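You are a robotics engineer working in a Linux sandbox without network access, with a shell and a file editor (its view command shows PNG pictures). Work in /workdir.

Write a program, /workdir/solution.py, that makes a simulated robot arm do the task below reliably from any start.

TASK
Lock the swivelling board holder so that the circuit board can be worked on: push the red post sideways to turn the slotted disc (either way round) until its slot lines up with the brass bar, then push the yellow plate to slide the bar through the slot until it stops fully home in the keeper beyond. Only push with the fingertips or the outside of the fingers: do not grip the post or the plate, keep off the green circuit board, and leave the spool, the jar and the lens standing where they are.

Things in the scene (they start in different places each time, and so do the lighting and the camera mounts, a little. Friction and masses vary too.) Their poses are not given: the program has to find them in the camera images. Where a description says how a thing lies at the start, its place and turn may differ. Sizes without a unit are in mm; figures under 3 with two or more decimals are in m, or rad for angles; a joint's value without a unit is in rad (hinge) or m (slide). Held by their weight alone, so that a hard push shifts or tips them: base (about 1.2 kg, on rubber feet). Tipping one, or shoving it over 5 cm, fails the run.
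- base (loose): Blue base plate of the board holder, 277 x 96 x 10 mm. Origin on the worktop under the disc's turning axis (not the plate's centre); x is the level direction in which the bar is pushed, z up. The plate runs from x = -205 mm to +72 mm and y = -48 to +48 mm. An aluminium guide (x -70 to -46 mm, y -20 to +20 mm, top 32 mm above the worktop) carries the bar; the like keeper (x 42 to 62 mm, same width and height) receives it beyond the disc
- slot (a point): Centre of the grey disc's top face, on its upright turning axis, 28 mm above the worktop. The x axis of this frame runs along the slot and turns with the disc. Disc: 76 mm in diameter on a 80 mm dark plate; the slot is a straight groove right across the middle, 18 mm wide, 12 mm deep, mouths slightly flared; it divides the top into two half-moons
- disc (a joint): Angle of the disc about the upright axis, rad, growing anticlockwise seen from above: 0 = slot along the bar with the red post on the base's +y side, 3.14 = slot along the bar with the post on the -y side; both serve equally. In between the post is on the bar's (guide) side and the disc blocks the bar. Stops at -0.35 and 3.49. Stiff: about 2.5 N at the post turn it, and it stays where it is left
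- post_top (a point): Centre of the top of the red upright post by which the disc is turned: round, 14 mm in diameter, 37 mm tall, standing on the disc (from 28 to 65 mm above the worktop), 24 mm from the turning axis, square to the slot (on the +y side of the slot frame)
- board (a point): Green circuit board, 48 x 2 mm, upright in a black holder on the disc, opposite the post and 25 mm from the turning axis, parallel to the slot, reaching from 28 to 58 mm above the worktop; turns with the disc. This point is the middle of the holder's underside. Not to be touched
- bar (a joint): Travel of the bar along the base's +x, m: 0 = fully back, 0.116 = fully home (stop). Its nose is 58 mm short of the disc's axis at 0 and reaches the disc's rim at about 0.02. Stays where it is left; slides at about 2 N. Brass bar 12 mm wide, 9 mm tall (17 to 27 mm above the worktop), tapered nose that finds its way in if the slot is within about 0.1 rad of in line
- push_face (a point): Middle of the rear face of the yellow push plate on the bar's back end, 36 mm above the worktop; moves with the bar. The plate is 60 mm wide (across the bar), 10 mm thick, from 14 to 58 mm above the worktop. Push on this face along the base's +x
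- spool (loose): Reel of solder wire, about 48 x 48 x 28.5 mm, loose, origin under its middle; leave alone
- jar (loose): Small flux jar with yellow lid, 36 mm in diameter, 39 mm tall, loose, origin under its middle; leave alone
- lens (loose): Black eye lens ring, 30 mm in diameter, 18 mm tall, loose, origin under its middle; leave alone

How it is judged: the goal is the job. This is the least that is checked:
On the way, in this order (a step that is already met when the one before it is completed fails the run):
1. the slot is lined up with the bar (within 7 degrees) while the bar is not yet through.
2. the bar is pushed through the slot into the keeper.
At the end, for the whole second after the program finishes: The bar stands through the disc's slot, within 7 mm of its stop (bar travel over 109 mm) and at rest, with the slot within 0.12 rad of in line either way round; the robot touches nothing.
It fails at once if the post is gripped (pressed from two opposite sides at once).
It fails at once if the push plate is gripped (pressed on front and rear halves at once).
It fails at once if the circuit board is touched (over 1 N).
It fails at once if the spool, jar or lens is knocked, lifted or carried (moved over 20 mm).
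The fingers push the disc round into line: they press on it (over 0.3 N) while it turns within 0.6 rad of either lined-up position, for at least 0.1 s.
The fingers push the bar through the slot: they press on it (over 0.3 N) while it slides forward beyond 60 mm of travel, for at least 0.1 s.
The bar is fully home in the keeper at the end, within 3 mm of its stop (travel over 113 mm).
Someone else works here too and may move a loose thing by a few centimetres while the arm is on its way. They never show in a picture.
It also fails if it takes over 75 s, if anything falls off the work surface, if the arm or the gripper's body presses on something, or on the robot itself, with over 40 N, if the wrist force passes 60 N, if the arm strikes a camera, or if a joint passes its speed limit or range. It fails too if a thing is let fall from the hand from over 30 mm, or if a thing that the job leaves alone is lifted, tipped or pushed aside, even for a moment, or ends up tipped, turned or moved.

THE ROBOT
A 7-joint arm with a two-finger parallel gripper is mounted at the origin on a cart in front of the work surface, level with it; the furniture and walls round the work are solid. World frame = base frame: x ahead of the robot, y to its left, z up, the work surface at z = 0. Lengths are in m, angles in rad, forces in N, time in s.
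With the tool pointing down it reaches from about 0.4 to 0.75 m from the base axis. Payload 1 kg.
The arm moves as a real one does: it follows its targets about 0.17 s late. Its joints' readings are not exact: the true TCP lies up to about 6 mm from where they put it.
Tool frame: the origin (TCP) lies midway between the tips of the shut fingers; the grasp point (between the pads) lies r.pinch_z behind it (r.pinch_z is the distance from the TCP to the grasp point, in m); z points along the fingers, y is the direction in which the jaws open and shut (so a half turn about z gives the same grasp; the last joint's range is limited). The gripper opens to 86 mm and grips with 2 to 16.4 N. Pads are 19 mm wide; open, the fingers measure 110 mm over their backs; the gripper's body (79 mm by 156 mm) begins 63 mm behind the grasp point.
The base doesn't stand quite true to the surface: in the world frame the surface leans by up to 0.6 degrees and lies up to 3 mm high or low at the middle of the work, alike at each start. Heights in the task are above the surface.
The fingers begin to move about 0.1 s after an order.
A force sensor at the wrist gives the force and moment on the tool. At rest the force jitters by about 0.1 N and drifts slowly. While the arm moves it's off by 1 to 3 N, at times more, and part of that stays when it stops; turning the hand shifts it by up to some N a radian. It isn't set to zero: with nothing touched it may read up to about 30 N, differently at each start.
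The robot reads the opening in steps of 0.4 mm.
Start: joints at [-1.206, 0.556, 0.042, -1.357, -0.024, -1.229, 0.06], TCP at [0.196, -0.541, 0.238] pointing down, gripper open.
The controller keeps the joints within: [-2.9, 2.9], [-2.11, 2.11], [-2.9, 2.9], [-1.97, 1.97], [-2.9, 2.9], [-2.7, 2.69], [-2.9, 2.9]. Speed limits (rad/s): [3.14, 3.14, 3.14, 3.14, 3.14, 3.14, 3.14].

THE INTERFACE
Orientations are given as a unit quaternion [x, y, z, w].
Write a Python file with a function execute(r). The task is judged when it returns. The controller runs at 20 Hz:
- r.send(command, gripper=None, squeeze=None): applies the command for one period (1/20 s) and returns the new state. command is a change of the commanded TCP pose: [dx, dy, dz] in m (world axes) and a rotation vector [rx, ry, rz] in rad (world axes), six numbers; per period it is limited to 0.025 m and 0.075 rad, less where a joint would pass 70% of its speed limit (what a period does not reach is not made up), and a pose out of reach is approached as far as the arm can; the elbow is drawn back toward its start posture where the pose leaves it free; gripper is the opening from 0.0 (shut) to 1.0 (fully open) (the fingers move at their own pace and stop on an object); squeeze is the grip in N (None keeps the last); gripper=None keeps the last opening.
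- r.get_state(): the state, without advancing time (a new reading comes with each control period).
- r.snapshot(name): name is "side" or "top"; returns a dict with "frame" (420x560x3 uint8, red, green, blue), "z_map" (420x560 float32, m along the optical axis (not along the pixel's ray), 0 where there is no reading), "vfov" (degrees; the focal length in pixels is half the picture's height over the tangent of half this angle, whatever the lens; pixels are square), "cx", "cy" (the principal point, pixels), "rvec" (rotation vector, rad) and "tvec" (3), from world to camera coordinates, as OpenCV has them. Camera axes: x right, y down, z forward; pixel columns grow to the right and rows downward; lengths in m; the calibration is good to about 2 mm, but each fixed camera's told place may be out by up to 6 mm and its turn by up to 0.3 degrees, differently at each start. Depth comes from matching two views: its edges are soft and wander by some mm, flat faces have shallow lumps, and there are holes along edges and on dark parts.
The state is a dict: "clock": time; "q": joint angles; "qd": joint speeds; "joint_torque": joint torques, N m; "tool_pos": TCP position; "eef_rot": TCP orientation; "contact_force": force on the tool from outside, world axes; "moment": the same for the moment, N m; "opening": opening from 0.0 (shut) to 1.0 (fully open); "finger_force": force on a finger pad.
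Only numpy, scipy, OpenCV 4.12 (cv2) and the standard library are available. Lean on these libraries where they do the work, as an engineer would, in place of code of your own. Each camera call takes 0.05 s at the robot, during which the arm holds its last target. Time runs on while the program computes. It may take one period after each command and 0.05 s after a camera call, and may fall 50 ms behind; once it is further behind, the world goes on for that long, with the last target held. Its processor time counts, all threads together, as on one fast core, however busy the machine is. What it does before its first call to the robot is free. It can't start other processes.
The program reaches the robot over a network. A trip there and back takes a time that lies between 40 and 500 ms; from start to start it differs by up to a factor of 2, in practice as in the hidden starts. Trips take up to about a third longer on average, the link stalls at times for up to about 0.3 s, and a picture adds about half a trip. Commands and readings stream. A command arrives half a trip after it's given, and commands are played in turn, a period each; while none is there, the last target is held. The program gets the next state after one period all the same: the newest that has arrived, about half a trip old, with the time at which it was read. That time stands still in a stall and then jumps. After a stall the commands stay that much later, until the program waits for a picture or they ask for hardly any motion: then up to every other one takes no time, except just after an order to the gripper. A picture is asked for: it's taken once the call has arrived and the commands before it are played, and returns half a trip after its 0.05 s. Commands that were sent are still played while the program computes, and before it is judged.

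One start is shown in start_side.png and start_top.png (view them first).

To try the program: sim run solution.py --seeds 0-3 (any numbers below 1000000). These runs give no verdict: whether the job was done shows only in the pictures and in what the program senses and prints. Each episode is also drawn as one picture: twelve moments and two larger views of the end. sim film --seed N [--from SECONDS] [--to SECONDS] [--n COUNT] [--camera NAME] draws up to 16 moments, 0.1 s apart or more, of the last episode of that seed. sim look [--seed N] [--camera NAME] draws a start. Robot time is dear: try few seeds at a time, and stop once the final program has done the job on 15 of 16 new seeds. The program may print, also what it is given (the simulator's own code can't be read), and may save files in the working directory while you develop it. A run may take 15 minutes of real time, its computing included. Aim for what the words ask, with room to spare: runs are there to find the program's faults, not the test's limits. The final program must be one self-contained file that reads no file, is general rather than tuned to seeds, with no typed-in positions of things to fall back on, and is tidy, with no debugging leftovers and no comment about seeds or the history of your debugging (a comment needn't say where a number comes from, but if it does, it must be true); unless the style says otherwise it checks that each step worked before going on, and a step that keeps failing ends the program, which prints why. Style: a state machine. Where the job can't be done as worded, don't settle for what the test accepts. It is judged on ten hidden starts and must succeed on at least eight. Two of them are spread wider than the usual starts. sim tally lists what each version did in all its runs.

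View /workdir/start_side.png

View /workdir/start_top.png

```bash
cd /workdir; ls -la; sim --help; nproc; python3 -V
```

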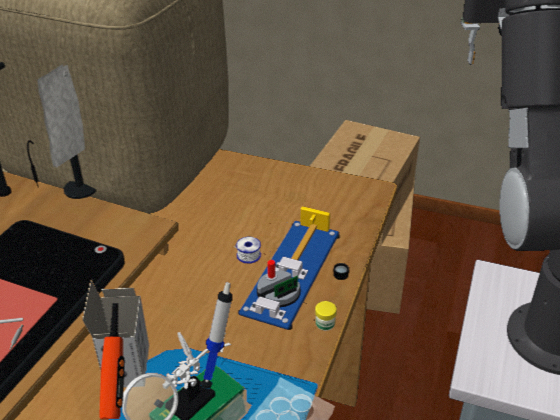

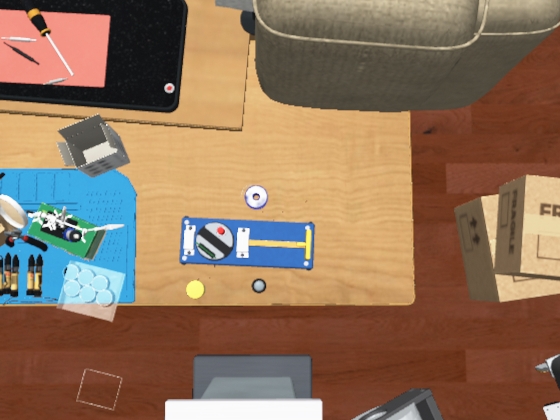

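```text
total 672
drwxr-xr-x  3 agent agent   4096 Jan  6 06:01 .
drwxr-xr-x 23 root  root    4096 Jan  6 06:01 ..
drwxr-xr-x  2 agent agent   4096 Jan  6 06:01 pics
-rw-r--r--  1 agent agent 396781 Jan  1  1970 start_side.png
-rw-r--r--  1 agent agent 274990 Jan  1  1970 start_top.png
usage: sim [-h] {run,look,film,tally} ...

positional arguments:
  {run,look,film,tally}

options:
  -h, --help            show this help message and exit
4
Python 3.13.15
```

```bash
cd /workdir; sim run --help; sim look --help; sim film --help; mkdir -p data; cat > cap.py <<'E'
import numpy as np, pickle, time, os
def execute(r):
    s=r.get_state(); print(s, r.pinch_z, [a for a in dir(r) if not a.startswith('_')])
    out=[]
    for i in range(3):
        for n in ('top','side'):
            out.append((n,r.snapshot(n))); print(r.get_state()['clock'])
    for n,d in out[:2]: print(n,{k:v for k,v in d.items() if k not in('frame','z_map')})
    k=len(os.listdir('data'))
    pickle.dump(out,open('data/%d_%d.pkl'%(k,int(abs(out[0][1]['tvec'][0])*1e6)),'wb'))
E
sim run cap.py --seeds 0-3; ls data pics
```

```text
usage: sim run [-h] [--seeds SEEDS] [--film] program

positional arguments:
  program

options:
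  -h, --help     show this help message and exit
  --seeds SEEDS
  --film
usage: sim look [-h] [--seed SEED] [--camera CAMERA]

options:
  -h, --help       show this help message and exit
  --seed SEED
  --camera CAMERA
usage: sim film [-h] [--seed SEED] [--from START] [--to STOP] [--n N]
                [--camera CAMERA]

options:
  -h, --help       show this help message and exit
  --seed SEED
  --from START
  --to STOP
  --n N
  --camera CAMERA
seed 0: ran (2.48 s)
  peaks (forces smoothed over 0.04 s; joint_speed as a share of its limit): {'wrist_N': 0.15, 'joint_speed': 0.0}
  printed:
    {'clock': 0.0, 'q': array([-1.20642046,  0.55586244,  0.04358423, -1.36545367, -0.02161013,
           -1.22927813,  0.06033158]), 'qd': array([-0.00677109, -0.00117179, -0.00455666,  0.00040382, -0.00121566,
            0.00135329,  0.00030328]), 'joint_torque': array([ -0.25576758, -39.99972399,  -1.69645954,   9.00866008,
            -0.63967075,  -0.09606828,   0.06306229]), 'tool_pos': array([ 0.19585664, -0.53680589,  0.23546942]), 'eef_rot': array([ 0.81898053, -0.57380406, -0.00290829, -0.00336682]), 'contact_force': array([  6.24950497,  12.06010296, -20.20376912]), 'moment': array([ 0.3842772 , -0.02185375,  0.1043783 ]), 'finger_force': 0.0, 'opening': 0.9988543371522095} 0.0115 ['Unreachable', 'get_state', 'pinch_z', 'send', 'snapshot']
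    0.15
    0.35
    0.5417
    0.7417
    0.9417
    1.1333
    top {'vfov': 35.417485710130535, 'cx': 276.79305795448914, 'cy': 203.9813271259901, 'rvec': array([ 2.17346083, -2.16783492,  0.10391764]), 'tvec': array([-0.05230766,  0.54484948,  1.33396162])}
    side {'vfov': 33.415268109343764, 'cx': 267.1221597893778, 'cy': 212.51304508926734, 'rvec': array([ 0.44515524, -2.66766862,  1.26277878]), 'tvec': array([0.46564408, 0.20623686, 1.17822379])}
seed 1: ran (2.24 s)
  peaks (forces smoothed over 0.04 s; joint_speed as a share of its limit): {'wrist_N': 0.15, 'joint_speed': 0.0}
  printed:
    {'clock': 0.0, 'q': array([-1.20640101,  0.55588026,  0.04355711, -1.36547303, -0.02160464,
           -1.2292267 ,  0.06029315]), 'qd': array([-6.51928663e-03, -5.32302460e-04, -1.27142333e-03,  1.89346054e-03,
           -9.99514947e-04,  4.62477315e-05,  7.96600745e-04]), 'joint_torque': array([ -0.24657111, -39.93129352,  -1.66356252,   9.09011891,
            -0.57871374,  -0.06978618,   0.06199085]), 'tool_pos': array([ 0.19585767, -0.5368102 ,  0.23545399]), 'eef_rot': array([ 0.8189901 , -0.57379047, -0.00290455, -0.00335982]), 'contact_force': array([  1.8093634 , -11.46262945,  -5.20888105]), 'moment': array([ 0.02727626, -0.01012706,  0.01930065]), 'finger_force': 0.0, 'opening': 0.9988543371522095} 0.0115 ['Unreachable', 'get_state', 'pinch_z', 'send', 'snapshot']
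    0.125
    0.2833
    0.4417
    0.6
    0.7583
    0.9083
    top {'vfov': 35.417485710130535, 'cx': 276.79305795448914, 'cy': 203.9813271259901, 'rvec': array([ 2.1644371 , -2.20643424,  0.08235082]), 'tvec': array([-0.05863192,  0.51264463,  1.34217236])}
    side {'vfov': 33.415268109343764, 'cx': 267.1221597893778, 'cy': 212.51304508926734, 'rvec': array([ 0.42734321, -2.69302649,  1.25011142]), 'tvec': array([0.46472114, 0.20219523, 1.20357593])}
seed 2: ran (2.71 s, 0.07 s of it while the program computed)
  peaks (forces smoothed over 0.04 s; joint_speed as a share of its limit): {'wrist_N': 0.15, 'joint_speed': 0.0}
  printed:
    {'clock': 0.0, 'q': array([-1.20637484,  0.55588093,  0.04356962, -1.36545549, -0.0216258 ,
           -1.2292111 ,  0.0603061 ]), 'qd': array([-0.00397575,  0.00015473, -0.00209866, -0.00085153, -0.00121208,
           -0.00083236,  0.00026432]), 'joint_torque': array([-2.57002092e-01, -3.99941049e+01, -1.76583729e+00,  9.00791366e+00,
           -6.20923487e-01, -9.14240004e-02, -1.09560997e-02]), 'tool_pos': array([ 0.19587726, -0.53681795,  0.23545954]), 'eef_rot': array([ 0.81899895, -0.57377796, -0.00289418, -0.00334546]), 'contact_force': array([ -0.46682524,  -4.39643792, -17.32911564]), 'moment': array([ 0.1058268 , -0.25666297,  0.06127091]), 'finger_force': 0.0, 'opening': 0.9988543371522095} 0.0115 ['Unreachable', 'get_state', 'pinch_z', 'send', 'snapshot']
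    0.2333
    0.4583
    0.675
    0.9
    1.125
    1.35
    top {'vfov': 35.417485710130535, 'cx': 276.79305795448914, 'cy': 203.9813271259901, 'rvec': array([ 2.13700062, -2.2015669 ,  0.09405465]), 'tvec': array([-0.04736623,  0.53090301,  1.36145002])}
    side {'vfov': 33.415268109343764, 'cx': 267.1221597893778, 'cy': 212.51304508926734, 'rvec': array([ 0.44435383, -2.67265665,  1.2342925 ]), 'tvec': array([0.49876135, 0.20184416, 1.18309594])}
seed 3: ran (2.48 s)
  peaks (forces smoothed over 0.04 s; joint_speed as a share of its limit): {'wrist_N': 0.15, 'joint_speed': 0.0}
  printed:
    {'clock': 0.0, 'q': array([-1.2063937 ,  0.55587743,  0.0435502 , -1.3654577 , -0.02157847,
           -1.22923694,  0.06031224]), 'qd': array([-4.87457643e-03,  4.94571659e-04, -3.47039504e-03, -4.50605014e-04,
           -2.04632424e-03, -2.30851312e-03,  3.97709827e-05]), 'joint_torque': array([ -0.18752731, -39.96488276,  -1.73011048,   8.94541933,
            -0.62270256,  -0.05170523,   0.07627259]), 'tool_pos': array([ 0.19586617, -0.53680937,  0.23545993]), 'eef_rot': array([ 0.81898239, -0.57380146, -0.00289586, -0.00336661]), 'contact_force': array([ 5.6819105 , -0.03446319,  0.50792849]), 'moment': array([-0.00625881, -0.07638338,  0.04153643]), 'finger_force': 0.0, 'opening': 0.9988543371522095} 0.0115 ['Unreachable', 'get_state', 'pinch_z', 'send', 'snapshot']
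    0.15
    0.3417
    0.5417
    0.7333
    0.9333
    1.125
    top {'vfov': 35.417485710130535, 'cx': 276.79305795448914, 'cy': 203.9813271259901, 'rvec': array([ 2.16335781, -2.19113288,  0.08059536]), 'tvec': array([-0.05725192,  0.52588865,  1.36238831])}
    side {'vfov': 33.415268109343764, 'cx': 267.1221597893778, 'cy': 212.51304508926734, 'rvec': array([ 0.53393783, -2.67442094,  1.24368298]), 'tvec': array([0.47098117, 0.22226799, 1.18285999])}
4 run
data:
0_58631.pkl
1_57251.pkl
2_47366.pkl
3_52307.pkl

pics:
```

```bash
cd /workdir; for s in 4 5 6 7 8 9 10 11 12 13 14 15; do sim look --seed $s --camera top; done; ls pics
cat > v.py <<'E'
import pickle,glob,cv2,numpy as np
def cloud(d):
    z=d['z_map']; f=210/np.tan(np.radians(d['vfov'])/2)
    v,u=np.mgrid[:420,:560]
    P=np.stack([(u-d['cx'])/f*z,(v-d['cy'])/f*z,z],-1)
    R=cv2.Rodrigues(d['rvec'])[0]
    return (P-d['tvec'])@R
rows=[]
for fn in sorted(glob.glob('data/*.pkl')):
    o=pickle.load(open(fn,'rb')); row=[]
    for n,d in o[:2]:
        P=cloud(d); im=d['frame'][...,::-1]
        h=cv2.applyColorMap(np.clip((P[...,2]+.01)/.08*255,0,255).astype('u1'),cv2.COLORMAP_TURBO); h[d['z_map']==0]=0
        sl=(slice(160,320),slice(160,340)) if n=='top' else (slice(185,345),slice(200,380))
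        row+=[cv2.resize(x[sl],None,fx=2.7,fy=2.7,interpolation=cv2.INTER_CUBIC) for x in (im,h)]
        R=cv2.Rodrigues(d['rvec'])[0]; print(n,-R.T@d['tvec'])
    rows.append(np.hstack(row))
cv2.imwrite('v.png',np.vstack(rows))
E
python3 v.py
```

View /workdir/v.png

```text
picture: /workdir/pics/look_1.png
picture: /workdir/pics/look_2.png
picture: /workdir/pics/look_3.png
picture: /workdir/pics/look_4.png
picture: /workdir/pics/look_5.png
picture: /workdir/pics/look_6.png
picture: /workdir/pics/look_7.png
picture: /workdir/pics/look_8.png
picture: /workdir/pics/look_9.png
picture: /workdir/pics/look_10.png
picture: /workdir/pics/look_11.png
picture: /workdir/pics/look_12.png
look_1.png
look_10.png
look_11.png
look_12.png
look_2.png
look_3.png
look_4.png
look_5.png
look_6.png
look_7.png
look_8.png
look_9.png
top [ 0.41247959 -0.06408101  1.3760171 ]
side [0.18573486 0.8933986  0.93422972]
top [ 0.41395166 -0.07211102  1.39977948]
side [0.16778395 0.88591674 0.9259504 ]
top [ 0.39869066 -0.0717018   1.40483178]
side [0.19082431 0.88836235 0.92931069]
top [ 0.41269386 -0.05340544  1.38053696]
side [0.16820157 0.8884845  0.91097359]
```

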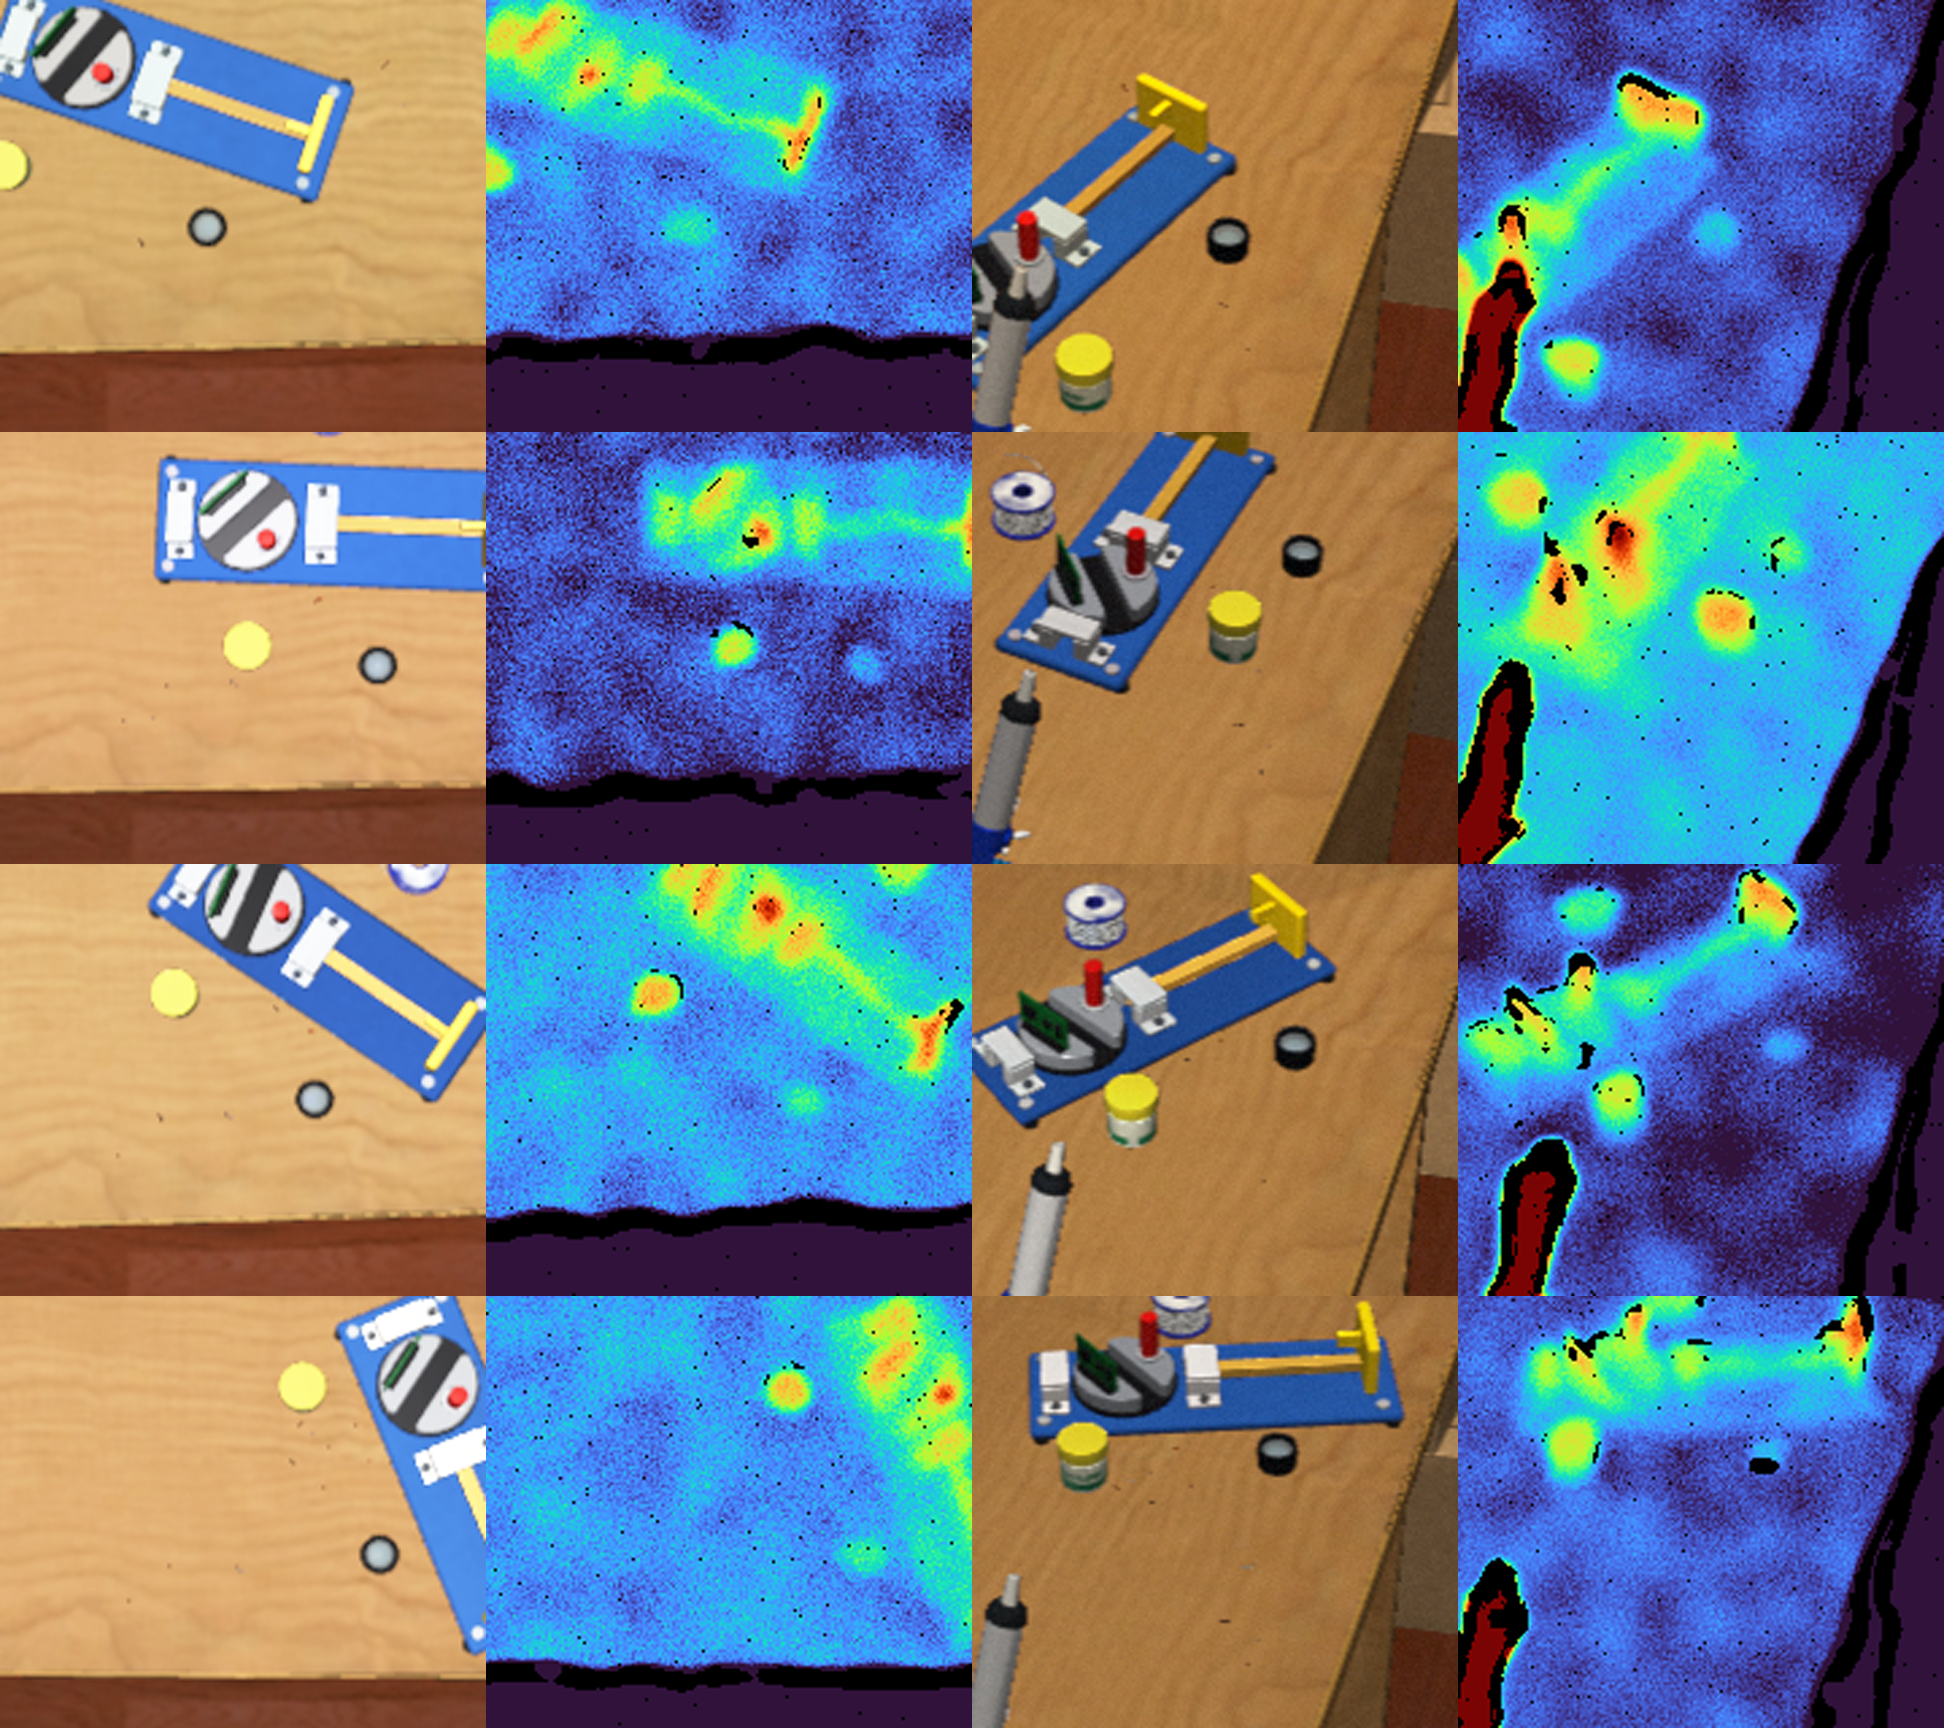

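```bash
cd /workdir; python3 -c "
import cv2,numpy as np
I=[cv2.imread('pics/look_%d.png'%i) for i in range(1,13)];print(I[0].shape)
cv2.imwrite('v.png',np.vstack([np.hstack(I[i:i+4]) for i in (0,4,8)]))"
```

View /workdir/v.png

```text
(420, 560, 3)
```

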